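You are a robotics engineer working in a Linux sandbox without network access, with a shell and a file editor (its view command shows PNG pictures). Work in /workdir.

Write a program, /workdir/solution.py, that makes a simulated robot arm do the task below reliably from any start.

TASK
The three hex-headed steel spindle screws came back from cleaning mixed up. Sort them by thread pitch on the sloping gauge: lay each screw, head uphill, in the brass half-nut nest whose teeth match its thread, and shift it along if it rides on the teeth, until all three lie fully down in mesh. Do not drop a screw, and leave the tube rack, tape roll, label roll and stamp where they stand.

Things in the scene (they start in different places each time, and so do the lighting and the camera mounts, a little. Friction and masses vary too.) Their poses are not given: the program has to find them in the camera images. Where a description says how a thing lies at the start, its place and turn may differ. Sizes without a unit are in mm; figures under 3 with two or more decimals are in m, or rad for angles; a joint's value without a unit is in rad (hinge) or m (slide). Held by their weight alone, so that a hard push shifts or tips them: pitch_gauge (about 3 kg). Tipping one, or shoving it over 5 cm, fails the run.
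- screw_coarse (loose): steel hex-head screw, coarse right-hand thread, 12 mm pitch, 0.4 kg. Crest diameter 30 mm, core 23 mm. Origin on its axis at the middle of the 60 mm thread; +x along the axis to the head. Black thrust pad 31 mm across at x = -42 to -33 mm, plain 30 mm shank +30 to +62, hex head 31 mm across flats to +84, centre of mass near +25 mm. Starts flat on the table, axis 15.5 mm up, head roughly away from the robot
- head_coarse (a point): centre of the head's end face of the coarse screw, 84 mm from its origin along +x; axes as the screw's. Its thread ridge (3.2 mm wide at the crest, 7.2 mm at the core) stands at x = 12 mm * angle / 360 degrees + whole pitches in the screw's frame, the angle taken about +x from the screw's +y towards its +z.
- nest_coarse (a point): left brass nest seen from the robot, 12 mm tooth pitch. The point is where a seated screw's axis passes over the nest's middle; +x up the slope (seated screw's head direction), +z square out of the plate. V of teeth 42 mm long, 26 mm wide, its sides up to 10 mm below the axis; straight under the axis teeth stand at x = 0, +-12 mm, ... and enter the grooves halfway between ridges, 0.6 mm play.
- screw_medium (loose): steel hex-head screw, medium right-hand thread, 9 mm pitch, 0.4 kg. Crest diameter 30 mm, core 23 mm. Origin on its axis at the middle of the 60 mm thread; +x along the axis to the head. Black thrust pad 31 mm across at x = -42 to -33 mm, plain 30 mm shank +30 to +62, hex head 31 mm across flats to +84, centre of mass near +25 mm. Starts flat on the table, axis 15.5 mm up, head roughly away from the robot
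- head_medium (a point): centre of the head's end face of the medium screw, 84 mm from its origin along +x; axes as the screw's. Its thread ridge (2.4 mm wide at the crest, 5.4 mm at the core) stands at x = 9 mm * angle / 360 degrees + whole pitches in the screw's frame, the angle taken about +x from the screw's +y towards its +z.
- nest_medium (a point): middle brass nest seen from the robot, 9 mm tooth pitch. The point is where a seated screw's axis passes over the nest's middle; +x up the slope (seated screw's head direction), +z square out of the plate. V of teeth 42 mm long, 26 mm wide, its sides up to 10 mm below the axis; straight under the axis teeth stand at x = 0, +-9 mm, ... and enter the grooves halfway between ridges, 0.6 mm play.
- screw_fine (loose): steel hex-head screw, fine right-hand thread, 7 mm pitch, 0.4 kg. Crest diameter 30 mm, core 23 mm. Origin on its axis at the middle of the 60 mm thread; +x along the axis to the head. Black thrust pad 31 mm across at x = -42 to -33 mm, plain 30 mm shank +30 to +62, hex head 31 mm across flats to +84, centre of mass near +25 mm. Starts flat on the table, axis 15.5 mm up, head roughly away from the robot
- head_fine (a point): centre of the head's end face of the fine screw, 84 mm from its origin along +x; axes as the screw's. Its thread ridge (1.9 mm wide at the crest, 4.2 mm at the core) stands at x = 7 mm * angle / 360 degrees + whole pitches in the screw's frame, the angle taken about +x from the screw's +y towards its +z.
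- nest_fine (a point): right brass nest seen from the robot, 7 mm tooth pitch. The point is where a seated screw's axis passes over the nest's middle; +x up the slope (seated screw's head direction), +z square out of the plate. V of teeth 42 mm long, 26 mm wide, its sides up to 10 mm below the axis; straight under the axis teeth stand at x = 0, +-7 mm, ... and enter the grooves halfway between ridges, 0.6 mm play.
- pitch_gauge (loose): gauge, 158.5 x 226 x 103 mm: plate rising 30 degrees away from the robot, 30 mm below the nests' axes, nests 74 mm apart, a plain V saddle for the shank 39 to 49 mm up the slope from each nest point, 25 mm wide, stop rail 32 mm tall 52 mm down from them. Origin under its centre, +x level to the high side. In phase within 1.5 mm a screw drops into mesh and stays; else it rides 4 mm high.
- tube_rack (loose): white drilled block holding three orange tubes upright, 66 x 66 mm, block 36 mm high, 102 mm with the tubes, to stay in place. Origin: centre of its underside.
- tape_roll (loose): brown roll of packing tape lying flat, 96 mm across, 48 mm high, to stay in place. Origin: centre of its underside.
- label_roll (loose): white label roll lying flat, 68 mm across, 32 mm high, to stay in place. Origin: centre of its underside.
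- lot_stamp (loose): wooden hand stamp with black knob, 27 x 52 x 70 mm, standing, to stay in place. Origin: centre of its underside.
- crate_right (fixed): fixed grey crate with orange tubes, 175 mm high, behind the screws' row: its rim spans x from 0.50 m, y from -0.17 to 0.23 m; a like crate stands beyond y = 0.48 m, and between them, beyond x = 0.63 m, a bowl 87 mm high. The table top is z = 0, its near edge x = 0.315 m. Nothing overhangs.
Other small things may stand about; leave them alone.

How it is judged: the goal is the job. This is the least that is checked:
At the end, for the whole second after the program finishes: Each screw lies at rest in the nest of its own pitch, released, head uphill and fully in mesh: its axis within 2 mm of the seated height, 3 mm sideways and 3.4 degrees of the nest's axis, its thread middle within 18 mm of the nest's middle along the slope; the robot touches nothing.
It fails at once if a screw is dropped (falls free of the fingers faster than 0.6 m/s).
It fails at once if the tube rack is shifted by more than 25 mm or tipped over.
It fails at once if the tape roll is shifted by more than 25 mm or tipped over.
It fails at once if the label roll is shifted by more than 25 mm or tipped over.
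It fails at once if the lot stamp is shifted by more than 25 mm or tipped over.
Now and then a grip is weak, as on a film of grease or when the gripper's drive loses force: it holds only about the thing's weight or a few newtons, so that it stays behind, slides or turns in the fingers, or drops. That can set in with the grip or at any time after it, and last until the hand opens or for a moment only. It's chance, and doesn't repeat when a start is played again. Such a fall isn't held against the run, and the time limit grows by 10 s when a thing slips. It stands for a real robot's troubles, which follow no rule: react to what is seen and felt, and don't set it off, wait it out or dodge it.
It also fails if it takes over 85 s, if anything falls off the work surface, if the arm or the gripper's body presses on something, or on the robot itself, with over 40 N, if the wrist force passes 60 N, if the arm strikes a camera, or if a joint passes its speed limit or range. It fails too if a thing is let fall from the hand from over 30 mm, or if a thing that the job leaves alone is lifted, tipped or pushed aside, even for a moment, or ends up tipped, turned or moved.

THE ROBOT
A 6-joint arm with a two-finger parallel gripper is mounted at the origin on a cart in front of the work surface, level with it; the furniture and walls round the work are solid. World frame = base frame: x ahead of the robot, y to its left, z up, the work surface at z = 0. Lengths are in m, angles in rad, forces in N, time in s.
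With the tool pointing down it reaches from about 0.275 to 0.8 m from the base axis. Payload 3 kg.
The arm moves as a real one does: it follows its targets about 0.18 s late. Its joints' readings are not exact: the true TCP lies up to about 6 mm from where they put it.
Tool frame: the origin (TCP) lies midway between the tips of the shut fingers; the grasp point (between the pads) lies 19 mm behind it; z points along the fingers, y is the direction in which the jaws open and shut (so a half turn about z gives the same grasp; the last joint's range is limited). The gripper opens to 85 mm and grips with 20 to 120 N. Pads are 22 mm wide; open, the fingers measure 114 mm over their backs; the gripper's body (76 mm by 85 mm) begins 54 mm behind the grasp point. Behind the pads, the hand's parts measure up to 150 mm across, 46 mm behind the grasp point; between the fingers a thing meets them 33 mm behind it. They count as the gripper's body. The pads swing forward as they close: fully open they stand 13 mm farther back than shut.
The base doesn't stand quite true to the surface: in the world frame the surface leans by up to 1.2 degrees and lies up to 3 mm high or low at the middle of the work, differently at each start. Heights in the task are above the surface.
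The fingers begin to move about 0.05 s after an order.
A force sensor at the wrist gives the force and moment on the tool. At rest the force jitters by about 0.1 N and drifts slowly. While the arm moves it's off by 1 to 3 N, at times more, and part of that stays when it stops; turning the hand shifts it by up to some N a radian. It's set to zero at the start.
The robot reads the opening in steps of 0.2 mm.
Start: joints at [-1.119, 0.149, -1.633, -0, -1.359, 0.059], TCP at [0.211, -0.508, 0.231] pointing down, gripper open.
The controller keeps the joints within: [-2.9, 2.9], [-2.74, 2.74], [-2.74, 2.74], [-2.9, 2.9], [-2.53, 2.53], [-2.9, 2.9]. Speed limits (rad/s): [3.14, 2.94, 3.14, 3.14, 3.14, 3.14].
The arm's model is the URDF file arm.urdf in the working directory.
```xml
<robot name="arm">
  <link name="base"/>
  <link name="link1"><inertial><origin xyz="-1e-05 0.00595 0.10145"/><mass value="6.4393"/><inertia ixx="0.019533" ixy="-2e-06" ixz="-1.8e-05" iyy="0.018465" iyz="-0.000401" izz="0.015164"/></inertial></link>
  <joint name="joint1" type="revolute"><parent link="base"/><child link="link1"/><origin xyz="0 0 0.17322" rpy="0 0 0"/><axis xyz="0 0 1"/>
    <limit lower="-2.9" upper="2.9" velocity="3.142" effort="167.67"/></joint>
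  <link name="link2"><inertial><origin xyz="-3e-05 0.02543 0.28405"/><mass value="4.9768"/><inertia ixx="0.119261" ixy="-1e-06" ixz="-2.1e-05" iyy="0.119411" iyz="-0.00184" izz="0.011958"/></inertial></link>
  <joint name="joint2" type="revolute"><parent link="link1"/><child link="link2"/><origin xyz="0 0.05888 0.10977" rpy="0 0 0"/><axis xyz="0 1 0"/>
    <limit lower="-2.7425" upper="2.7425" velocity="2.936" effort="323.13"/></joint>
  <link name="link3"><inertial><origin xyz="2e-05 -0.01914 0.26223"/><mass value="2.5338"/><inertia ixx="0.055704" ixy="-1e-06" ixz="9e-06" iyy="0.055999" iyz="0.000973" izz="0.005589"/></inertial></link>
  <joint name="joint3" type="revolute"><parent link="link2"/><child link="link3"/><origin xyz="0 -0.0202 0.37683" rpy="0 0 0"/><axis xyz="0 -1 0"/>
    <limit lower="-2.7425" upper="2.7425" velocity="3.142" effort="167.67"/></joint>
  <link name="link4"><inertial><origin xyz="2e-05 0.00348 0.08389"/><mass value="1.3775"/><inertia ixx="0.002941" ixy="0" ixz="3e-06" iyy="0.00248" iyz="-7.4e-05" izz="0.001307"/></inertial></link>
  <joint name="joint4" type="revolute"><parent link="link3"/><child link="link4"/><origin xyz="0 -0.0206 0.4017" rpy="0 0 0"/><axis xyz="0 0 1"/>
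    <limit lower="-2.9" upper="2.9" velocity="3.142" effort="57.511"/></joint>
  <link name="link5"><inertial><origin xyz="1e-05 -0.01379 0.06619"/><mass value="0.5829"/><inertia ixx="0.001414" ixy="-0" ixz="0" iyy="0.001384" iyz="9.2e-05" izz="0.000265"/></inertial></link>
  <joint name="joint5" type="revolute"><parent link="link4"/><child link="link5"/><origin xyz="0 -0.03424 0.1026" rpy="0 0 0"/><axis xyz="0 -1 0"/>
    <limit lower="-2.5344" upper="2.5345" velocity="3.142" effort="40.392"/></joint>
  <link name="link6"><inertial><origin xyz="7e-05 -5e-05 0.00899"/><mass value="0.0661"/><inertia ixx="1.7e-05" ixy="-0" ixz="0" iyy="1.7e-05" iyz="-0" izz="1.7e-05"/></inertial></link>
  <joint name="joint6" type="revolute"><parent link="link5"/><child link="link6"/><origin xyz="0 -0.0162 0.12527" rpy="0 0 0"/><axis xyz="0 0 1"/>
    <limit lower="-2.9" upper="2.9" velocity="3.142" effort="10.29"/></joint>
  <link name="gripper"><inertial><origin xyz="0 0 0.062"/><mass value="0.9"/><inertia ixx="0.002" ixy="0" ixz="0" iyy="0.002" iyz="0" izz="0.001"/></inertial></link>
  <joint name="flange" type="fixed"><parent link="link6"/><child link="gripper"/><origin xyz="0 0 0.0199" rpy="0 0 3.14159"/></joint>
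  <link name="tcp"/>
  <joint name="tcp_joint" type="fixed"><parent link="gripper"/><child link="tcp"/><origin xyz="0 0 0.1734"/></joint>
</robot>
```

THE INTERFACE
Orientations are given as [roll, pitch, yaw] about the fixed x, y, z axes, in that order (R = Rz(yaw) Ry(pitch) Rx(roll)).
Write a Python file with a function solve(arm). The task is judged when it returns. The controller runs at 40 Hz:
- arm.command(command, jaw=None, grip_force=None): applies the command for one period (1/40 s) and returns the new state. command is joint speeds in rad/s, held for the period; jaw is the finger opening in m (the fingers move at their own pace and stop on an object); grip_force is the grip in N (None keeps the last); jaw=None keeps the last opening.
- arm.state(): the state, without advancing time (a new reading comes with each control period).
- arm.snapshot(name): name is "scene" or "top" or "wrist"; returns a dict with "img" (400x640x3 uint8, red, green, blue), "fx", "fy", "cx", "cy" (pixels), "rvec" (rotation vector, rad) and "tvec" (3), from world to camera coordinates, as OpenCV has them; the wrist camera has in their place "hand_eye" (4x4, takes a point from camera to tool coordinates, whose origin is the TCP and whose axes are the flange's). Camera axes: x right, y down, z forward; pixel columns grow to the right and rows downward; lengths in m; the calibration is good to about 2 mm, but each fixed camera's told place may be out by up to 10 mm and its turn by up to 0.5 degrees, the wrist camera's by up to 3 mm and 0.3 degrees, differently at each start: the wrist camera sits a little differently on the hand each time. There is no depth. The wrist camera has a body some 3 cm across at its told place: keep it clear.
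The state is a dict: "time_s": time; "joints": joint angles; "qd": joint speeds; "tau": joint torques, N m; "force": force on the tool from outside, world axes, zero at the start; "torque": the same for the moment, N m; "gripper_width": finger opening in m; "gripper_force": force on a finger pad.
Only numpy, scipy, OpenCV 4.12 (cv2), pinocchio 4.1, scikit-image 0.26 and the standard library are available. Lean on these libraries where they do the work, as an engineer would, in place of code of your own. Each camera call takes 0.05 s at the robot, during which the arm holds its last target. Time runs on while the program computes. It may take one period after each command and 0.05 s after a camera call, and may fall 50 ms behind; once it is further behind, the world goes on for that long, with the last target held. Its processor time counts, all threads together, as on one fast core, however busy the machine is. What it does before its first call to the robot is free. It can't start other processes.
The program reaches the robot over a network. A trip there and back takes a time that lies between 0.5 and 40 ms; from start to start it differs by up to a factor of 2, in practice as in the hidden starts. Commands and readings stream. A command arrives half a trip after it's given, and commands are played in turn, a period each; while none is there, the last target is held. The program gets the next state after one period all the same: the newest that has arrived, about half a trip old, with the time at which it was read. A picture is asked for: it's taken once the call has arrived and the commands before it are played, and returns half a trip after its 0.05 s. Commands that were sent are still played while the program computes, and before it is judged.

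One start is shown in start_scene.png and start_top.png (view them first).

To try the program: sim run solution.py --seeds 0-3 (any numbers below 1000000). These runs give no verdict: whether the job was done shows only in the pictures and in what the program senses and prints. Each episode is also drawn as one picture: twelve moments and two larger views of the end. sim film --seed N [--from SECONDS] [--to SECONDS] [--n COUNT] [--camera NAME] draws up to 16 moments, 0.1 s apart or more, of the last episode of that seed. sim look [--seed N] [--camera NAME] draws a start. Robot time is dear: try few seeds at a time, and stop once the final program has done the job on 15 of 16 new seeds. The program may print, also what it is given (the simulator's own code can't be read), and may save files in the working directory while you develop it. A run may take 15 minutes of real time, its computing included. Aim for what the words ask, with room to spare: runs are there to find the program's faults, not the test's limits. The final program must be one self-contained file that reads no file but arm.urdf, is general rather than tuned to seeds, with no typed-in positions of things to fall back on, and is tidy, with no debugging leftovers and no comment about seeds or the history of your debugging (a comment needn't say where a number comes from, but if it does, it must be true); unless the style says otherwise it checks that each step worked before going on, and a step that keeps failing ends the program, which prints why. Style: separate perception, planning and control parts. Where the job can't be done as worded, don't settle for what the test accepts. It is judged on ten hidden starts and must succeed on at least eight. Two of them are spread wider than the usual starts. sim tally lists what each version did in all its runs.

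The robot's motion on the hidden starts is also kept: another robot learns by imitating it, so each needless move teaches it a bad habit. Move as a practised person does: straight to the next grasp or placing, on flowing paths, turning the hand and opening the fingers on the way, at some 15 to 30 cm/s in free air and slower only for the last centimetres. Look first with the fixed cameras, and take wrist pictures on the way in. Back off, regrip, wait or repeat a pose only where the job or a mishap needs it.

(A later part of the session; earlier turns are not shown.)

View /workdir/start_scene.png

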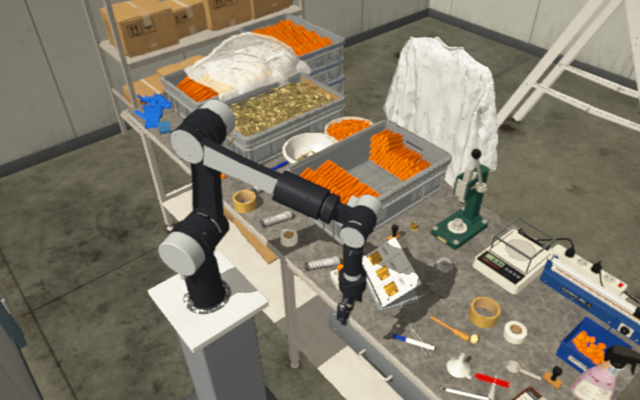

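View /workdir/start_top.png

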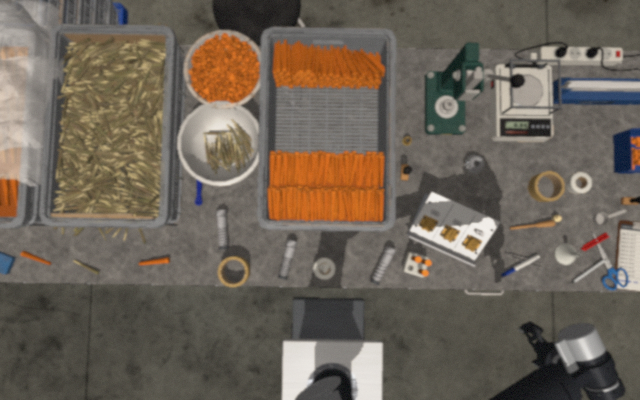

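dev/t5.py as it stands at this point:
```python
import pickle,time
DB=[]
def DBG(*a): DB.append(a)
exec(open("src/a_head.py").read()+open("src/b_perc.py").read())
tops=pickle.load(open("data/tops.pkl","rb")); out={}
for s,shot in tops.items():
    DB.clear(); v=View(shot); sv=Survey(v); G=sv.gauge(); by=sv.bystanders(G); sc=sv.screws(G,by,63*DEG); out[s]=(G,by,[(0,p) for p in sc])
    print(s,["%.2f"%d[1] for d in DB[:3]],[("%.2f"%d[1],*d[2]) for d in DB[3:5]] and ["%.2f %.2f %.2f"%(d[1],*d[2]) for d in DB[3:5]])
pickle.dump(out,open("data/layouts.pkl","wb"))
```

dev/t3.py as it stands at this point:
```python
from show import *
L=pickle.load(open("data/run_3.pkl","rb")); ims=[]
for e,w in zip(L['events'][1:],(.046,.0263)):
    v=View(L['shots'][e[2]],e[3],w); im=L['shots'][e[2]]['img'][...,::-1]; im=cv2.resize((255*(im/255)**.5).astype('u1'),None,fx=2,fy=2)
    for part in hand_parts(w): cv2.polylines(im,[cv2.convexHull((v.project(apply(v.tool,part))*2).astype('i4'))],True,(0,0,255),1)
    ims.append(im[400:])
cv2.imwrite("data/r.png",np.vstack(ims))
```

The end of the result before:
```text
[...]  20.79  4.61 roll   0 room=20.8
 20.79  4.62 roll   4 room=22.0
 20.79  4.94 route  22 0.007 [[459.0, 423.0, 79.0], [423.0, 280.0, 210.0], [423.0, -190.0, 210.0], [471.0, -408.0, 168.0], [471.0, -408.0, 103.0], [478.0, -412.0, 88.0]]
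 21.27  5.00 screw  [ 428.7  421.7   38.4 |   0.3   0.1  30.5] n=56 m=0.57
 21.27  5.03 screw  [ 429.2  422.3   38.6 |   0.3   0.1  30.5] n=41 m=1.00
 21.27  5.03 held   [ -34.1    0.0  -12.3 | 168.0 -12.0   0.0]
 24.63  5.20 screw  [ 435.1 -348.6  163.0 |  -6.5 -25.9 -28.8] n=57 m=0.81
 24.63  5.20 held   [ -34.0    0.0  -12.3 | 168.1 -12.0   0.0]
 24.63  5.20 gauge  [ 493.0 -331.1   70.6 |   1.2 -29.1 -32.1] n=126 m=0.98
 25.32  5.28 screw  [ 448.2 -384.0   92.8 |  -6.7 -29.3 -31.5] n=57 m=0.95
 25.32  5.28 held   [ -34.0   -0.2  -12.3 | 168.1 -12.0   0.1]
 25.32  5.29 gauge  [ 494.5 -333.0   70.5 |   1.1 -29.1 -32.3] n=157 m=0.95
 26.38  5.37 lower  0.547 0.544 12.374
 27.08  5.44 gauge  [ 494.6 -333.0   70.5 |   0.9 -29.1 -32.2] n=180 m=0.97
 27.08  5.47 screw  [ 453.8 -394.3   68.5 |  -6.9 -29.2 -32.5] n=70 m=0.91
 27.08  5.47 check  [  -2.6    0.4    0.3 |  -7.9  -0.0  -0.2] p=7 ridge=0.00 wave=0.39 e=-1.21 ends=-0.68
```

```bash
cd /workdir && cat > dev/t20.py <<'EOF'
import pickle,sys
def DBG(*a): pass
exec(open("src/a_head.py").read()+open("src/b_perc.py").read())
L=pickle.load(open("data/run_103.pkl","rb"))
e=[e for e in L['events'] if e[0]=='screw'][0]
s=L['shots'][e[2]]
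v=View(s,e[3],s['w']); v.pose=e[7]; v.from_world=inverse(e[7])
z=3
im=cv2.resize(s['img'][...,::-1],None,fx=z,fy=z,interpolation=cv2.INTER_CUBIC)
b=cv2.resize(cv2.cvtColor(np.clip(128+(v.blueness+0.1)*600,0,255).astype(np.uint8),cv2.COLOR_GRAY2BGR),None,fx=z,fy=z)
im2=im.copy()
for p in (v.project(apply(e[4],e[5][:,:3]))+.5)*z-.5:
    for I in (im2,b): cv2.circle(I,tuple(np.round(p*16).astype(int)),20,(0,0,255),-1,cv2.LINE_AA,4)
c=lambda I:I[90*z:380*z,240*z:440*z]
cv2.imwrite("data/r.png",np.hstack([c(im),c(im2),c(b)]))
for y in (160,190,220,260,300): print(y,[tuple(int(k) for k in s['img'][y,x]) for x in range(296,362,6)])
EOF
python dev/t20.py
```

View /workdir/data/r.png

```text
160 [(178, 172, 156), (226, 223, 211), (247, 247, 241), (255, 255, 254), (254, 253, 252), (244, 243, 237), (172, 170, 159), (201, 195, 178), (204, 198, 180), (128, 122, 113), (131, 123, 116)]
190 [(156, 149, 136), (110, 107, 96), (137, 136, 125), (153, 148, 140), (157, 152, 140), (132, 131, 121), (113, 109, 103), (108, 106, 96), (132, 125, 116), (137, 128, 119), (128, 121, 110)]
220 [(217, 210, 195), (178, 173, 160), (229, 227, 216), (236, 234, 227), (180, 177, 165), (175, 172, 162), (109, 107, 102), (106, 101, 91), (110, 105, 95), (115, 111, 102), (120, 116, 106)]
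260 [(105, 107, 102), (53, 48, 48), (91, 90, 83), (96, 97, 89), (96, 94, 92), (107, 103, 96), (119, 113, 103), (113, 107, 97), (107, 103, 94), (110, 102, 96), (116, 115, 104)]
300 [(31, 30, 32), (32, 29, 30), (218, 209, 194), (201, 195, 179), (127, 130, 115), (128, 126, 113), (126, 123, 111), (67, 65, 66), (70, 71, 69), (68, 67, 65), (67, 67, 65)]
```

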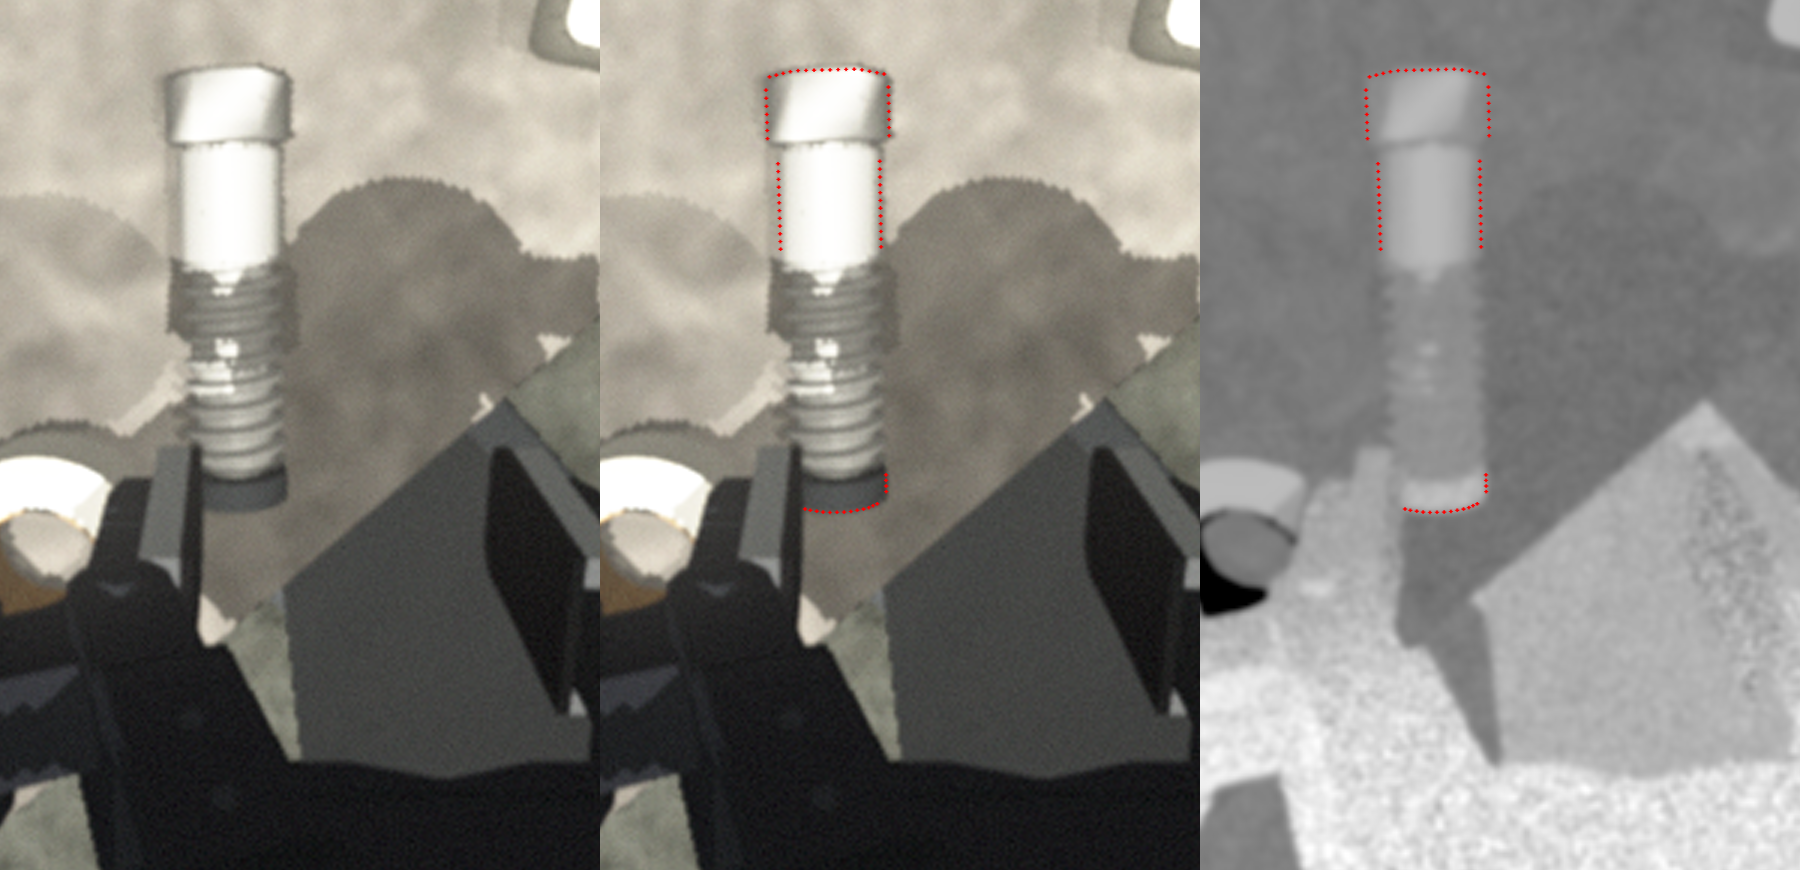

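```bash
cd /workdir && ls data | tr '\n' ' '; cat >> dev/t20.py <<'EOF'
np.set_printoptions(linewidth=220,precision=0,suppress=True)
for y in (125,150,165,215,232):
    print(y,'blue',(v.blueness[y-2:y+3,288:346].mean(0)*1000).round().astype(int))
    print(y,'grey',(v.rgb[y-2:y+3,288:346].mean((0,2))).round().astype(int))
EOF
python dev/t20.py | tail -30
```

```text
final_102-103.txt layouts.pkl look m0.png m1.png out_0.txt out_1.txt out_10.txt out_102.txt out_103.txt out_12.txt out_14.txt out_2.txt out_21.txt out_31.txt out_34.txt out_5.txt p1.pkl p2.pkl p3.pkl r.png r2.png run_0.pkl run_0.txt run_1.pkl run_1.txt run_10.pkl run_10.txt run_102.pkl run_102.txt run_103.pkl run_103.txt run_12.pkl run_12.txt run_14.pkl run_14.txt run_2.pkl run_2.txt run_21.pkl run_21.txt run_3.pkl run_31.pkl run_31.txt run_34.pkl run_34.txt run_5.pkl run_5.txt s0.pkl s1.pkl s12.pkl s20.pkl s3.pkl tops.pkl 160 [(178, 172, 156), (226, 223, 211), (247, 247, 241), (255, 255, 254), (254, 253, 252), (244, 243, 237), (172, 170, 159), (201, 195, 178), (204, 198, 180), (128, 122, 113), (131, 123, 116)]
190 [(156, 149, 136), (110, 107, 96), (137, 136, 125), (153, 148, 140), (157, 152, 140), (132, 131, 121), (113, 109, 103), (108, 106, 96), (132, 125, 116), (137, 128, 119), (128, 121, 110)]
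220 [(217, 210, 195), (178, 173, 160), (229, 227, 216), (236, 234, 227), (180, 177, 165), (175, 172, 162), (109, 107, 102), (106, 101, 91), (110, 105, 95), (115, 111, 102), (120, 116, 106)]
260 [(105, 107, 102), (53, 48, 48), (91, 90, 83), (96, 97, 89), (96, 94, 92), (107, 103, 96), (119, 113, 103), (113, 107, 97), (107, 103, 94), (110, 102, 96), (116, 115, 104)]
300 [(31, 30, 32), (32, 29, 30), (218, 209, 194), (201, 195, 179), (127, 130, 115), (128, 126, 113), (126, 123, 111), (67, 65, 66), (70, 71, 69), (68, 67, 65), (67, 67, 65)]
125 blue [-107 -108 -109 -111 -112 -112 -107  -97  -86  -80  -77  -75  -73  -65  -53  -39  -27  -20  -16  -14  -12  -10   -8   -6   -5   -4   -4   -4   -5   -6   -7   -9  -11  -13  -16  -19  -22  -27  -34  -45  -57  -67  -74
  -77  -80  -83  -88  -94 -100 -102 -102 -101  -99  -99  -99  -99  -99  -99]
125 grey [181 179 175 169 164 159 148 134 130 136 146 157 175 197 218 234 244 248 249 250 251 252 253 253 254 254 254 254 254 253 253 252 251 250 249 247 245 243 238 228 213 194 176 159 145 136 128 124 139 171 194 201 202 203
 202 200 199 197]
150 blue [-101 -102 -104 -104 -105 -105 -107 -109 -109 -105  -97  -86  -75  -66  -57  -46  -37  -32  -28  -25  -22  -18  -14  -10   -6   -4   -4   -4   -4   -4   -5   -7   -8  -10  -13  -16  -20  -24  -27  -31  -38  -48  -61
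  -74  -85  -94 -101 -106 -107 -106 -105 -105 -105 -104 -104 -104 -104 -103]
150 grey [213 209 206 204 200 196 188 176 171 169 166 166 179 199 218 228 233 237 241 245 247 248 250 252 254 254 255 255 255 254 254 253 253 252 251 249 247 245 242 238 234 227 213 190 168 155 166 183 191 194 196 198 200 202
 203 203 203 202]
165 blue [-106 -109 -112 -114 -115 -115 -115 -114 -113 -112 -108  -97  -82  -68  -55  -43  -35  -31  -28  -25  -21  -17  -13  -10   -7   -5   -4   -4   -4   -4   -4   -5   -7  -10  -13  -17  -21  -25  -29  -35  -42  -52  -62
  -72  -80  -90  -99 -106 -110 -112 -113 -113 -112 -113 -116 -119 -121 -122]
165 grey [185 184 183 184 185 186 184 178 170 165 163 164 176 198 218 230 235 239 241 244 247 248 250 252 253 254 255 255 255 255 254 254 253 252 251 249 247 244 240 236 230 224 211 190 165 144 148 167 180 184 180 166 151 140
 133 129 126 124]
215 blue [-106 -106 -106 -106 -106 -105 -103 -101 -100 -101 -101 -102 -102 -101  -97  -92  -86  -82  -78  -73  -67  -62  -58  -54  -51  -49  -49  -52  -58  -63  -67  -69  -71  -73  -75  -75  -74  -74  -74  -73  -72  -73  -76
  -81  -87  -94 -102 -111 -118 -121 -120 -120 -121 -122 -123 -122 -121 -121]
215 grey [175 176 177 181 185 191 198 202 203 200 196 191 185 177 167 158 154 158 168 183 194 201 206 211 215 217 219 220 207 177 160 162 163 158 153 151 146 142 142 143 139 133 129 126 123 120 115 111 111 110 110 109 109 110
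 110 112 112 114]
232 blue [-113 -115 -115 -114 -113 -112 -112 -113 -114 -115 -114 -113 -110 -105 -100  -93  -86  -79  -74  -72  -73  -73  -73  -73  -74  -75  -75  -74  -72  -69  -67  -68  -69  -71  -72  -73  -73  -73  -72  -71  -73  -75  -76
  -76  -80  -88 -100 -111 -119 -123 -123 -122 -121 -119 -119 -119 -120 -122]
232 grey [141 137 134 131 130 130 130 131 133 130 125 120 114 109 107 105 106 107 115 122 128 134 138 143 145 148 151 155 157 163 167 166 164 161 157 152 149 147 144 143 141 138 135 128 121 118 115 115 114 113 111 109 107 106
 106 105 105 105]
```

```bash
cd /workdir && cat dev/t_plan.py | head -40; ls data/look | head -5; cat dev/top.py | head -20; python - <<'EOF'
import pickle
T=pickle.load(open('/workdir/data/tops.pkl','rb')); print(type(T),len(T)); 
L=pickle.load(open('/workdir/data/layouts.pkl','rb')); print(type(L),len(L)); x=L[0]; print(type(x),[type(i) for i in x])
EOF
```

```text
"""dry run of the whole plan on saved layouts: clearance, joint ranges, duration"""
import pickle,time,sys
DB={}
def DBG(k,*a): DB[k]=a; DB['n'+k]=DB.get('n'+k,0)+1
exec("".join(open(f"src/{f}.py").read() for f in("a_head","b_perc","c_plan")))
kin=Kinematics(); cam=np.array([.0706,-.0172,-.1408]); rng=np.random.default_rng(int(sys.argv[1]) if len(sys.argv)>1 else 0); jit=float(sys.argv[2]) if len(sys.argv)>2 else 0
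bad=0
for s,(G,by,sc) in pickle.load(open("data/layouts.pkl","rb")).items():
    sh=np.array([0,0 if s in(0,1,3,12,20) else .001,0])
    screws=[Screw(moved(p,sh)@offset(*rng.normal(0,jit*MM,2),yaw=rng.normal(0,jit*DEG))) for _,p in sc[:3]]; W=Workspace(kin,cam,G,by.copy(),screws); line="%2d "%s
    q=np.array([-1.119,.149,-1.633,0,-1.359,.059]); dep=[]; T=0; DB['q5']=1; q4=0; worst=1; tries=0
    def go(ws):
        global q,T,q4
        tr=Trajectory(kin,q,0,ws); Q=tr.joints(np.linspace(0,tr.length,60)); q=Q[-1]; T+=tr.duration; q4=max(q4,np.abs(Q[:,3]).max()); DB['q5']=min(DB['q5'],-Q[:,4].max())
    def route(*a):
        global worst,tries
        DB['ntry']=0; r=W.route(kin.forward(q),*a)
        if len(sys.argv)>3 and str(s) in sys.argv[3:]: print("   from",kin.forward(q)[:3,3].round(3),"held",a[3].held is not None,DB['route'][1],DB['spare'])
        worst=min(worst,DB['spare'][0]); tries=max(tries,DB['ntry']); go(r)
    def leave():
        return W.way_out(sw,kin.forward(q),.105,.044)
    try:
      for sw,p in zip(W.order(),rng.permutation(list(NEST_Y))):
        sw.pitch,sw.ridge=p,0.
        for k in range(2):
            g=W.grasp(sw); room=DB['room'][0]; R=W.resting(sw)
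            route(dep,[Waypoint(R@g.way_in(.14),FREE_SPEED,.06),Waypoint(R@g.tool,.17,0)],g.opening,sw); sw.held=inverse(kin.forward(q))@sw.pose
            r=W.seating_roll(sw) if g.along>.025 else None
            line+="|%4.0f%5.0f%4.0f x%3.0f l%2.0f r%3.0f R%2.0f %s"%(*(sw.pose[:2,3]*1e3),heading(sw.pose)/DEG,g.along/MM,g.lean/DEG,g.roll/DEG,room/MM,"  X" if r is None else "%3.0f"%(r/DEG))
            if r is not None: break
            sp=W.free_spot(sw,sw.pose); tool=sp@offset(roll=sw.level())@inverse(sw.held)
            route(W.way_out(sw,kin.forward(q),.075,.03),[Waypoint(moved(tool,(0,0,.075)-.022*sp[:3,0]),FREE_SPEED,.04),Waypoint(tool,.1)],SCREW_WIDTH,sw); sw.pose=sp; sw.held=None; dep=leave()
        tool=W.seated(sw,r)@inverse(sw.held)
        route(W.way_out(sw,kin.forward(q),.075,.03),[Waypoint(W.above(tool,.09),FREE_SPEED,.05),Waypoint(W.above(tool,.025),.14,.02),Waypoint(tool,.1,0)],SCREW_WIDTH,sw)
        sw.pose,sw.on_gauge=W.seated(sw,r),True; sw.held=None; dep=leave()
    except (Failure,TypeError) as e: line+=" FAIL %s"%e; bad+=1
    print("T%4.1f q4 %.1f q5 %.2f sp%4.0f n%2d"%(T,q4,DB['q5'],worst/MM,tries),line)
print("bad",bad)
top_0.png
top_1.png
top_10.png
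top_11.png
top_12.png
import cv2,numpy as np,pickle,time
from scipy.spatial.transform import Rotation
MM=1e-3
def make_pose(R=np.eye(3),p=(0,0,0)):
    T=np.eye(4);T[:3,:3]=R;T[:3,3]=p;return T
def apply(T,P): return P@T[:3,:3].T+T[:3,3]
class View:
    def __init__(s,shot,T=None):
        s.img=shot['img']; s.f=np.array([shot['fx'],shot['fy']]); s.c=np.array([shot['cx'],shot['cy']])
        s.pose=np.linalg.inv(make_pose(cv2.Rodrigues(np.asarray(shot['rvec']))[0],shot['tvec'])) if T is None else T@shot['hand_eye']
        s.inv=np.linalg.inv(s.pose)
    def project(s,P):
        c=apply(s.inv,P); return c[...,:2]/c[...,2:]*s.f+s.c
    def on_plane(s,uv,z):
        r=np.c_[(np.atleast_2d(uv)-s.c)/s.f,np.ones(len(np.atleast_2d(uv)))]@s.pose[:3,:3].T; o=s.pose[:3,3]
        return o+r*(z-o[2])/r[:,2:]
    def rectify(s,img,frame,xs,ys):
        """rows along x, cols along y"""
        A=np.c_[frame[:3,1]*(ys[1]-ys[0]),frame[:3,0]*(xs[1]-xs[0]),apply(frame,np.array([xs[0],ys[0],0]))-s.pose[:3,3]]
        K=np.array([[s.f[0],0,s.c[0]],[0,s.f[1],s.c[1]],[0,0,1]])
<class 'dict'> 40
<class 'dict'> 40
<class 'tuple'> [<class 'numpy.ndarray'>, <class 'numpy.ndarray'>, <class 'list'>]
```

```bash
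cd /workdir && cat > dev/t21.py <<'EOF'
import pickle,sys
def DBG(*a): pass
exec(open("src/a_head.py").read()+open("src/b_perc.py").read())
T=pickle.load(open('data/tops.pkl','rb')); LY=pickle.load(open('data/layouts.pkl','rb'))
items=[(s,T[s],[p for _,p in LY[s][2][:3]]) for s in T]
for s in (102,103):
    sh=[x for x in pickle.load(open(f'data/run_{s}.pkl','rb'))['shots'] if x['name']=='top'][0]
    S=Survey(View(sh)); g=S.gauge(); items.append((s,sh,list(itertools.islice(S.screws(g,S.bystanders(g),1.58),3))))
rows=[]
for s,sh,poses in items:
    v=View(sh); S=Survey(v); m=S.on_open_table(S.grid)
    br=np.median(S._level(v.rgb[...,1],0)[m]); bl=S._level(v.blueness,0)[m]
    st=[]
    for p in poses:
        P=lambda y,z:v.sample(v.blueness,v.project(apply(p,[[(x*MM,y*MM,z*MM) for x in range(-20,70,5)]])))
        st.append(np.median(P(0,12))-np.median(np.r_[P(30,-15),P(-30,-15)]))
    rows.append((np.mean(st),s,br,np.median(bl),st))
for r in sorted(rows): print("%.3f seed %3d bright %3.0f blue %.3f"%r[:4],np.round(r[4],3))
EOF
python dev/t21.py
```

```text
0.039 seed 103 bright 133 blue -0.076 [0.04  0.04  0.038]
0.045 seed  32 bright 123 blue -0.048 [0.046 0.044 0.045]
0.047 seed  33 bright 129 blue -0.041 [0.048 0.048 0.046]
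0.047 seed  19 bright 115 blue -0.112 [0.051 0.045 0.046]
0.052 seed   7 bright 113 blue -0.095 [0.053 0.053 0.05 ]
0.053 seed   3 bright 120 blue -0.084 [0.05  0.054 0.053]
0.054 seed  30 bright 110 blue -0.069 [0.055 0.057 0.051]
0.057 seed   2 bright 123 blue -0.121 [0.058 0.054 0.057]
0.058 seed  13 bright 119 blue -0.086 [0.059 0.059 0.056]
0.059 seed  38 bright 117 blue -0.097 [0.059 0.059 0.058]
0.060 seed  16 bright 133 blue -0.107 [0.06  0.059 0.063]
0.061 seed  11 bright 112 blue -0.099 [0.062 0.059 0.061]
0.062 seed  31 bright 126 blue -0.119 [0.063 0.053 0.07 ]
0.063 seed  28 bright 123 blue -0.053 [0.065 0.061 0.062]
0.065 seed  12 bright 126 blue -0.081 [0.065 0.065 0.064]
0.066 seed  34 bright 126 blue -0.155 [0.066 0.067 0.067]
0.067 seed   1 bright 117 blue -0.162 [0.076 0.082 0.042]
0.067 seed   6 bright 117 blue -0.075 [0.071 0.067 0.062]
0.068 seed  21 bright 119 blue -0.084 [0.071 0.072 0.061]
0.069 seed   0 bright 119 blue -0.102 [0.071 0.066 0.07 ]
0.070 seed  25 bright 119 blue -0.118 [0.074 0.071 0.066]
0.072 seed  20 bright 107 blue -0.105 [0.077 0.071 0.068]
0.074 seed  17 bright 107 blue -0.188 [0.072 0.073 0.077]
0.077 seed  24 bright 128 blue -0.091 [0.073 0.081 0.078]
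0.077 seed  35 bright 121 blue -0.126 [0.082 0.072 0.078]
0.078 seed 102 bright 119 blue -0.083 [0.083 0.074 0.078]
0.079 seed  23 bright 101 blue -0.155 [0.079 0.078 0.079]
0.081 seed   9 bright 127 blue -0.111 [0.081 0.082 0.081]
0.082 seed  14 bright 122 blue -0.123 [0.078 0.085 0.083]
0.083 seed  27 bright 115 blue -0.105 [0.083 0.084 0.083]
0.084 seed  26 bright 120 blue -0.064 [0.086 0.08  0.087]
0.084 seed  15 bright 137 blue -0.116 [0.078 0.088 0.087]
0.087 seed  37 bright 118 blue -0.100 [0.089 0.087 0.086]
0.095 seed  18 bright 115 blue -0.128 [0.096 0.094 0.094]
0.095 seed   4 bright 136 blue -0.110 [0.093 0.095 0.096]
0.098 seed  39 bright 135 blue -0.109 [0.102 0.094 0.096]
0.101 seed  36 bright 125 blue -0.151 [0.1   0.102 0.102]
0.104 seed  10 bright 123 blue -0.132 [0.11  0.102 0.099]
0.104 seed  29 bright 117 blue -0.136 [0.104 0.101 0.106]
0.104 seed   5 bright 132 blue -0.151 [0.106 0.098 0.107]
0.111 seed  22 bright 136 blue -0.134 [0.106 0.112 0.114]
0.141 seed   8 bright 136 blue -0.186 [0.152 0.135 0.138]
```

```bash
cd /workdir && cat > dev/t22.py <<'EOF'
exec(open('dev/t21.py').read().split("rows=[]")[0])
rows=[]
for s,sh,poses in items:
    v=View(sh); lg=np.log(v.rgb+8)
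    a,b=[],[]
    for p in poses:
        P=lambda y,z:v.sample(lg,v.project(apply(p,[[(x*MM,y*MM,z*MM) for x in range(-20,70,5)]])))[0]
        a.append(P(0,12)); b+=[P(30,-15),P(-30,-15)]
    a,b=np.vstack(a),np.vstack(b)
    C=np.array([[-1,0,1],[-.5,1,-.5],[1/3,1/3,1/3]]).T
    A,B=np.median(a@C,0),np.median(b@C,0)
    rows.append((*(A-B),s,*A[:2],*B[:2]))
for r in sorted(rows): print("dB-R %.3f dG %.3f dL %.2f seed %3d  screw %.3f %.3f table %.3f %.3f"%r)
R=np.array(rows); print(R.mean(0),R.std(0))
EOF
python dev/t22.py
```

```text
dB-R 0.045 dG 0.001 dL 0.35 seed 103  screw -0.037 0.011 table -0.082 0.010
dB-R 0.050 dG -0.007 dL 0.28 seed  32  screw -0.003 -0.002 table -0.054 0.006
dB-R 0.052 dG -0.035 dL 0.35 seed   3  screw -0.042 -0.036 table -0.093 -0.001
dB-R 0.052 dG -0.007 dL 0.29 seed  33  screw 0.004 -0.005 table -0.048 0.002
dB-R 0.055 dG 0.007 dL 0.34 seed  19  screw -0.070 0.013 table -0.125 0.006
dB-R 0.060 dG 0.005 dL 0.27 seed   7  screw -0.046 0.013 table -0.106 0.008
dB-R 0.061 dG -0.004 dL 0.44 seed  30  screw -0.018 -0.007 table -0.079 -0.003
dB-R 0.062 dG -0.008 dL 0.40 seed   2  screw -0.069 0.003 table -0.131 0.012
dB-R 0.067 dG -0.006 dL 0.55 seed  11  screw -0.041 -0.001 table -0.108 0.005
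dB-R 0.068 dG -0.016 dL 0.41 seed  28  screw 0.008 -0.015 table -0.060 0.000
dB-R 0.068 dG -0.037 dL 0.34 seed   6  screw -0.018 -0.039 table -0.086 -0.002
dB-R 0.069 dG 0.012 dL 0.31 seed  38  screw -0.040 0.017 table -0.109 0.005
dB-R 0.071 dG 0.024 dL 0.40 seed  13  screw -0.024 0.035 table -0.095 0.011
dB-R 0.072 dG -0.033 dL 0.32 seed  25  screw -0.063 -0.027 table -0.135 0.005
dB-R 0.073 dG -0.009 dL 0.32 seed  34  screw -0.097 0.007 table -0.170 0.015
dB-R 0.073 dG 0.022 dL 0.33 seed  16  screw -0.042 0.037 table -0.115 0.016
dB-R 0.074 dG -0.008 dL 0.44 seed  31  screw -0.055 0.013 table -0.129 0.022
dB-R 0.075 dG -0.021 dL 0.79 seed  20  screw -0.032 -0.012 table -0.107 0.009
dB-R 0.075 dG -0.012 dL 0.41 seed   0  screw -0.035 -0.000 table -0.110 0.012
dB-R 0.076 dG -0.012 dL 0.25 seed  21  screw -0.021 -0.010 table -0.097 0.001
dB-R 0.076 dG 0.012 dL 0.38 seed  12  screw -0.013 0.020 table -0.090 0.008
dB-R 0.082 dG -0.037 dL 0.60 seed  23  screw -0.083 -0.024 table -0.165 0.013
dB-R 0.083 dG -0.012 dL 0.28 seed  17  screw -0.126 0.002 table -0.208 0.015
dB-R 0.085 dG -0.013 dL 0.34 seed 102  screw -0.009 -0.010 table -0.093 0.003
dB-R 0.088 dG 0.002 dL 0.29 seed  35  screw -0.054 0.018 table -0.141 0.016
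dB-R 0.088 dG -0.015 dL 0.33 seed  24  screw -0.016 -0.013 table -0.104 0.002
dB-R 0.088 dG -0.001 dL 0.26 seed   1  screw -0.085 0.021 table -0.173 0.022
dB-R 0.089 dG -0.024 dL 0.35 seed  14  screw -0.048 -0.019 table -0.136 0.005
dB-R 0.092 dG 0.002 dL 0.33 seed   9  screw -0.030 0.013 table -0.121 0.012
dB-R 0.094 dG -0.007 dL 0.35 seed  26  screw 0.020 -0.004 table -0.074 0.003
dB-R 0.095 dG 0.003 dL 0.37 seed  27  screw -0.019 0.016 table -0.114 0.013
dB-R 0.096 dG -0.012 dL 0.28 seed  37  screw -0.013 0.004 table -0.109 0.015
dB-R 0.097 dG -0.010 dL 0.35 seed  15  screw -0.032 0.001 table -0.129 0.011
dB-R 0.097 dG -0.043 dL 0.28 seed   4  screw -0.025 -0.029 table -0.122 0.014
dB-R 0.106 dG -0.004 dL 0.32 seed  18  screw -0.033 0.011 table -0.139 0.015
dB-R 0.112 dG -0.000 dL 0.42 seed  39  screw -0.010 0.003 table -0.122 0.003
dB-R 0.113 dG -0.018 dL 0.43 seed  29  screw -0.036 -0.006 table -0.150 0.011
dB-R 0.115 dG -0.020 dL 0.30 seed  10  screw -0.033 -0.016 table -0.148 0.004
dB-R 0.115 dG -0.001 dL 0.32 seed  36  screw -0.052 0.015 table -0.167 0.016
dB-R 0.116 dG -0.037 dL 0.33 seed   5  screw -0.053 -0.026 table -0.168 0.011
dB-R 0.129 dG -0.007 dL 0.39 seed  22  screw -0.021 -0.004 table -0.149 0.003
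dB-R 0.169 dG -0.013 dL 0.40 seed   8  screw -0.035 0.004 table -0.205 0.017
[ 8.38957911e-02 -9.42593813e-03  3.64698946e-01  2.34523810e+01
 -3.67730459e-02 -6.02937880e-04 -1.20668837e-01  8.82300025e-03] [2.40608657e-02 1.50930955e-02 9.64761481e-02 2.09605098e+01
 2.82069368e-02 1.73756761e-02 3.63354515e-02 6.14637504e-03]
```

```bash
cd /workdir && grep -l tops.pkl dev/*.py; grep -n -B8 -A3 "dump.*tops.pkl" dev/*.py | head -40; time sim look --seed 200 --camera top; nproc
```

```text
dev/reg.py
dev/t15.py
dev/t21.py
dev/t5.py
dev/top.py
dev/top2.py
dev/reg.py-12-    k,d=sift.detectAndCompute(g(im),None)
dev/reg.py-13-    m=[a for a,b in cv2.BFMatcher().knnMatch(d0,d,k=2) if a.distance<0.8*b.distance]
dev/reg.py-14-    a=(np.array([k0[x.queryIdx].pt for x in m])-.5)/2; b=(np.array([k[x.trainIdx].pt for x in m])-.5)/2
dev/reg.py-15-    o=-R.T@ref['tvec']; r=np.c_[a,np.ones(len(a))]@np.linalg.inv(K).T@R; P=o+r*((0.01-o[2])/r[:,2:])
dev/reg.py-16-    ok,rv,tv,inl=cv2.solvePnPRansac(P,b,K,None,ref['rvec'].copy(),ref['tvec'].copy(),True,500,2.0)
dev/reg.py-17-    print(s,len(inl),(-cv2.Rodrigues(rv)[0].T@tv.ravel()).round(3),end='; ')
dev/reg.py-18-    out[s]=dict(ref,img=im,rvec=rv.ravel(),tvec=tv.ravel())
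dev/reg.py-19-for s in (0,1,3,12,20): out[s]=pickle.load(open(f"data/s{s}.pkl","rb"))['top']
dev/reg.py:20:pickle.dump(out,open("data/tops.pkl","wb"))
dev/reg.py-21-ims=[cv2.resize(pickle.load(open(f"data/s{s}.pkl","rb"))['wrist']['img'][230:330,190:530,::-1],None,fx=3,fy=3,interpolation=cv2.INTER_CUBIC) for s in (0,1,3,12,20)]
dev/reg.py-22-cv2.imwrite("data/r.png",np.vstack(ims))
dev/reg.py-23-d=pickle.load(open("data/p2.pkl","rb")); S={s['tag']:s['img'] for s in d['shots']}
picture: /workdir/pics/look_45.png
4

real	0m6.401s
user	0m0.075s
sys	0m0.027s
```

```bash
cd /workdir && cat dev/reg.py | head -12; mkdir -p data/look2; (for s in $(seq 200 279); do f=$(sim look --seed $s --camera top | grep -o '/workdir/.*png'); mv $f data/look2/top_$s.png; done) > /dev/null 2>&1 &
cd /workdir; for s in 0 1 2 3 5 10 12 14 21 31 34 102 103; do python - <<EOF
import pickle
L=pickle.load(open("data/run_$s.pkl","rb")); E=[e for e in L['events'] if e[0]=='screw']
print($s,len(L['shots']),len(E),len(E[0]),'w' in L['shots'][1], len(set(e[2] for e in E)))
EOF
done
```

```text
# give the 'look' pictures an approximate calibration by registering them to a calibrated one
import cv2,numpy as np,pickle
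ref=pickle.load(open("data/s3.pkl","rb"))['top']
R=cv2.Rodrigues(ref['rvec'])[0]; K=np.array([[ref['fx'],0,ref['cx']],[0,ref['fy'],ref['cy']],[0,0,1]])
sift=cv2.SIFT_create(contrastThreshold=0.01)
g=lambda im: cv2.resize(cv2.cvtColor(im,cv2.COLOR_RGB2GRAY),None,fx=2,fy=2,interpolation=cv2.INTER_CUBIC)
mask=np.zeros((800,1280),np.uint8); mask[440:560,:330]=1; mask[330:560,1010:]=1; mask[220:420,340:440]=1; mask[90:340,790:1280]=1;mask[460:560,:]=1
k0,d0=sift.detectAndCompute(g(ref['img']),mask)
out={}
for s in range(40):
    im=cv2.imread(f"data/look/top_{s}.png")[...,::-1].copy()
    k,d=sift.detectAndCompute(g(im),None)
0 20 18 8 True 18
1 33 25 7 True 24
2 23 21 7 True 21
3 21 19 7 True 19
5 20 18 7 True 18
10 20 21 8 True 18
12 31 36 8 True 29
14 29 26 8 True 26
21 20 18 8 True 18
31 23 25 8 True 21
34 30 32 8 True 24
102 20 20 8 True 18
103 11 15 8 True 5
```

```bash
cd /workdir && cat > dev/bench.py <<'EOF'
"""offline bench of the wrist-picture screw matching, on logged pictures with the table/steel colour difference reduced"""
import pickle,sys,glob,time
def DBG(*a): pass
src=sys.argv[1] if len(sys.argv)>1 else "src"
exec("".join(open(f"{src}/{f}.py").read() for f in("a_head","b_perc")))
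STEP={0:.069,1:.078,2:.057,3:.053,5:.104,10:.104,12:.065,14:.082,21:.068,31:.062,34:.066,102:.078,103:.037,32:.045,33:.047,19:.047}
def cases():
    for s in STEP:
        try: L=pickle.load(open(f"data/run_{s}.pkl","rb"))
        except FileNotFoundError: continue
        by={}
        for e in L['events']:
            if e[0]=='screw' and (e[2] not in by or e[6]>by[e[2]][6]): by[e[2]]=e
        for i,e in by.items():
            sh=L['shots'][i]
            if e[6]<(.6 if s==103 else .75): continue
            cam=e[7] if len(e)>7 else e[3]@sh['hand_eye']; dist=np.linalg.norm(cam[:3,3]-middle(e[4]))
            kind='held' if sh['w']<.034 else 'gauge' if e[4][2,3]>.04 else 'far' if dist>.225 else 'near'
            if kind=='held' and e[4][0,2]>-.25: kind='lift'
            yield s,e[1],kind,sh,e[3],cam,e[4]
def knee(x): return np.where(x<190,x,190+65*np.tanh((x-190)/65))
def unknee(v): return np.where(v<190,v,190+65*np.arctanh(np.clip((v-190)/65,0,.99)))
def degrade(sh,cam,pose,k,gain,rng):
    if k>=1 and gain==1: return sh
    im=sh['img'].astype(np.float32); lin=unknee(im); lg=np.log(lin+8); sm=cv2.GaussianBlur(lg,(5,5),.8)
    c=sm-sm.mean(2,keepdims=True); m=(im.mean(2)>90)&(im.mean(2)<190); b=c[...,2]-c[...,0]
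    lo,hi=np.quantile(b[m],(.15,.5)); ref=np.median(c[m&(b>lo)&(b<hi)],0)
    d=np.clip(c-ref,-.08,.08); w=np.clip((im.mean(2,keepdims=True)-45)/40,0,1)*np.clip((250-im.mean(2,keepdims=True))/30,0,1)
    out=knee((np.exp(lg-(1-min(k,1))*d*w)-8)*gain)+rng.normal(0,1.,im.shape)
    return dict(sh,img=np.clip(out.round(),0,255).astype(np.uint8))
def view(sh,tool,cam):
    v=View(sh,tool,sh['w']); v.pose=cam; v.from_world=inverse(cam); return v
def table(v,guess,first):
    if 'locate_lying' in globals(): return locate_lying(v,guess,first,())
    if first: return locate_screw(v,[guess@offset(z=z*MM,yaw=yaw*DEG) for yaw in range(-9,10,3) for z in(-6,6)],BLUER,FROM_THE_TOP,40)
    return locate_screw(v,[guess],BLUER,SEEN_BEFORE)
if __name__=="__main__":
  C=list(cases())
  for target,gain in ((1,1),(.035,1),(.035,1.35),(.02,1),(.02,1.35),(.008,1)):
    rng=np.random.default_rng(0); R={}; t0=time.process_time()
    for s,t,kind,sh,tool,cam,pose in C:
        if kind=='gauge' or (kind=='held' and target not in(1,.02)): continue
        v=view(degrade(sh,cam,pose,target/STEP[s],gain,rng),tool,cam); g=rng.uniform(-1,1,4)
        if kind in('far','near'):
            guess=pose@(offset(*g[:3]*7*MM,yaw=g[3]*4*DEG) if kind=='far' else offset(*g[:3]*1.5*MM,yaw=g[3]*.5*DEG))
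            p,m=table(v,guess,kind=='far'); w=thread_waves(v,p); w0=thread_waves(view(sh,tool,cam),pose); pitch=max(w0,key=lambda k:abs(w0[k]))
            sz=sorted(abs(x) for k,x in w.items() if k!=pitch)[-1]/abs(w[pitch]); ph=wrap(np.angle(w[pitch])-np.pi/3*round(np.angle(w0[pitch])/(np.pi/3)),2*np.pi)/(np.pi/3)
            wrong=table(v,pose@offset(y=rng.choice([-1,1])*.075),True)[1] if kind=='far' else 0
        else:
            h=locate_held(v,inverse(tool)@pose@offset(g[0]*2*MM,g[1]*.7*MM)); m=h is not None; p=tool@h if m else pose; sz=ph=wrong=0
        e=inverse(pose)@p; R.setdefault(kind,[]).append((m,*np.abs(apply(e,(.03,0,0))-(.03,0,0))/MM,abs(heading(e))/DEG,sz,abs(ph),wrong))
        if len(sys.argv)>2 and (m<.7 or abs(ph)>.45 and kind=='near'): print("    ",s,"%.1f"%t,kind,np.round(R[kind][-1],2))
    print("step",target,"gain",gain,"cpu %.1f"%(time.process_time()-t0))
    for kind,r in R.items():
        r=np.array(r,float); print("  %-5s n=%d m min %.2f p10 %.2f mean %.2f | err p90 %s max %s | ratio max %.2f phase>.5: %d p90 %.2f junk max %.2f"%(kind,len(r),r[:,0].min(),np.quantile(r[:,0],.1),r[:,0].mean(),np.quantile(r[:,1:5],.9,0).round(1),r[:,1:5].max(0).round(1),r[:,5].max(),(r[:,6]>.5).sum(),np.quantile(r[:,6],.9),r[:,7].max()))
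EOF
cp -r src src_v2; python dev/bench.py
```

```text
step 1 gain 1 cpu 12.4
  far   n=49 m min 0.67 p10 1.00 mean 0.99 | err p90 [0.5 0.4 1.8 0.1] max [3.9 1.5 2.  0.3] | ratio max 0.18 phase>.5: 4 p90 0.34 junk max 0.42
  near  n=40 m min 0.97 p10 1.00 mean 1.00 | err p90 [0.5 0.4 1.6 0.1] max [3.9 1.4 1.8 0.1] | ratio max 0.15 phase>.5: 3 p90 0.25 junk max 0.00
  lift  n=34 m min 1.00 p10 1.00 mean 1.00 | err p90 [1.1 0.5 0.2 0.1] max [3.7 0.6 0.4 0.2] | ratio max 0.00 phase>.5: 0 p90 0.00 junk max 0.00
  held  n=73 m min 1.00 p10 1.00 mean 1.00 | err p90 [0.7 0.3 0.4 0.1] max [3.8 0.8 1.  0.2] | ratio max 0.00 phase>.5: 0 p90 0.00 junk max 0.00
step 0.035 gain 1 cpu 25.4
  far   n=49 m min 0.60 p10 0.77 mean 0.90 | err p90 [0.6 0.5 2.6 0.2] max [3.9 3.5 3.7 2.6] | ratio max 0.30 phase>.5: 5 p90 0.47 junk max 0.40
  near  n=40 m min 0.55 p10 0.79 mean 0.90 | err p90 [0.7 0.6 2.  0.1] max [3.8 3.3 2.4 2.7] | ratio max 0.35 phase>.5: 3 p90 0.39 junk max 0.00
  lift  n=34 m min 0.00 p10 1.00 mean 0.94 | err p90 [1.3 0.4 0.3 0.1] max [3.4 0.6 0.4 0.1] | ratio max 0.00 phase>.5: 0 p90 0.00 junk max 0.00
step 0.035 gain 1.35 cpu 31.1
  far   n=49 m min 0.52 p10 0.64 mean 0.82 | err p90 [0.7 1.1 3.  0.5] max [3.8 1.9 4.2 5.8] | ratio max 1.32 phase>.5: 11 p90 0.87 junk max 0.50
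  near  n=40 m min 0.53 p10 0.63 mean 0.84 | err p90 [0.9 0.7 2.6 0.3] max [3.7 2.2 3.1 1.5] | ratio max 0.56 phase>.5: 9 p90 0.82 junk max 0.00
  lift  n=34 m min 0.00 p10 0.00 mean 0.82 | err p90 [1.5 0.4 0.3 0.1] max [3.5 0.5 0.7 0.1] | ratio max 0.00 phase>.5: 0 p90 0.00 junk max 0.00
step 0.02 gain 1 cpu 33.6
  far   n=49 m min 0.14 p10 0.37 mean 0.53 | err p90 [1.6 5.6 3.5 4.6] max [3.8 9.9 5.3 8.3] | ratio max 1.24 phase>.5: 10 p90 0.84 junk max 0.35
  near  n=40 m min 0.16 p10 0.37 mean 0.50 | err p90 [1.3 1.4 2.4 1.2] max [4.  3.4 3.9 3. ] | ratio max 0.97 phase>.5: 6 p90 0.65 junk max 0.00
  lift  n=34 m min 0.00 p10 0.00 mean 0.47 | err p90 [0.9 0.4 0.3 0.1] max [3.4 0.6 0.4 0.1] | ratio max 0.00 phase>.5: 0 p90 0.00 junk max 0.00
  held  n=73 m min 1.00 p10 1.00 mean 1.00 | err p90 [0.7 0.4 0.3 0.1] max [3.8 0.7 0.7 0.2] | ratio max 0.00 phase>.5: 0 p90 0.00 junk max 0.00
step 0.02 gain 1.35 cpu 27.5
  far   n=49 m min 0.19 p10 0.52 mean 0.62 | err p90 [1.4 3.5 3.8 2.9] max [ 3.8  5.5 31.4  4.7] | ratio max 0.77 phase>.5: 16 p90 1.36 junk max 0.43
  near  n=40 m min 0.25 p10 0.51 mean 0.61 | err p90 [1.  1.2 2.5 1. ] max [3.9 1.6 3.6 1.6] | ratio max 0.70 phase>.5: 14 p90 1.05 junk max 0.00
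  lift  n=34 m min 0.00 p10 0.00 mean 0.62 | err p90 [0.9 0.4 0.2 0.1] max [3.4 0.5 0.5 0.1] | ratio max 0.00 phase>.5: 0 p90 0.00 junk max 0.00
  held  n=73 m min 1.00 p10 1.00 mean 1.00 | err p90 [0.9 0.3 0.3 0.1] max [3.7 0.7 0.7 0.2] | ratio max 0.00 phase>.5: 0 p90 0.00 junk max 0.00
step 0.008 gain 1 cpu 19.6
  far   n=49 m min 0.10 p10 0.30 mean 0.44 | err p90 [2.9 9.  7.8 7.2] max [ 4.4 10.5 10.2  8.3] | ratio max 7.76 phase>.5: 28 p90 2.14 junk max 0.40
  near  n=40 m min 0.12 p10 0.17 mean 0.38 | err p90 [1.4 3.3 2.9 2.7] max [3.4 4.5 3.9 3.6] | ratio max 1.56 phase>.5: 12 p90 1.20 junk max 0.00
  lift  n=34 m min 0.00 p10 0.00 mean 0.56 | err p90 [1.  0.3 0.3 0.1] max [3.4 0.6 0.4 0.1] | ratio max 0.00 phase>.5: 0 p90 0.00 junk max 0.00
```

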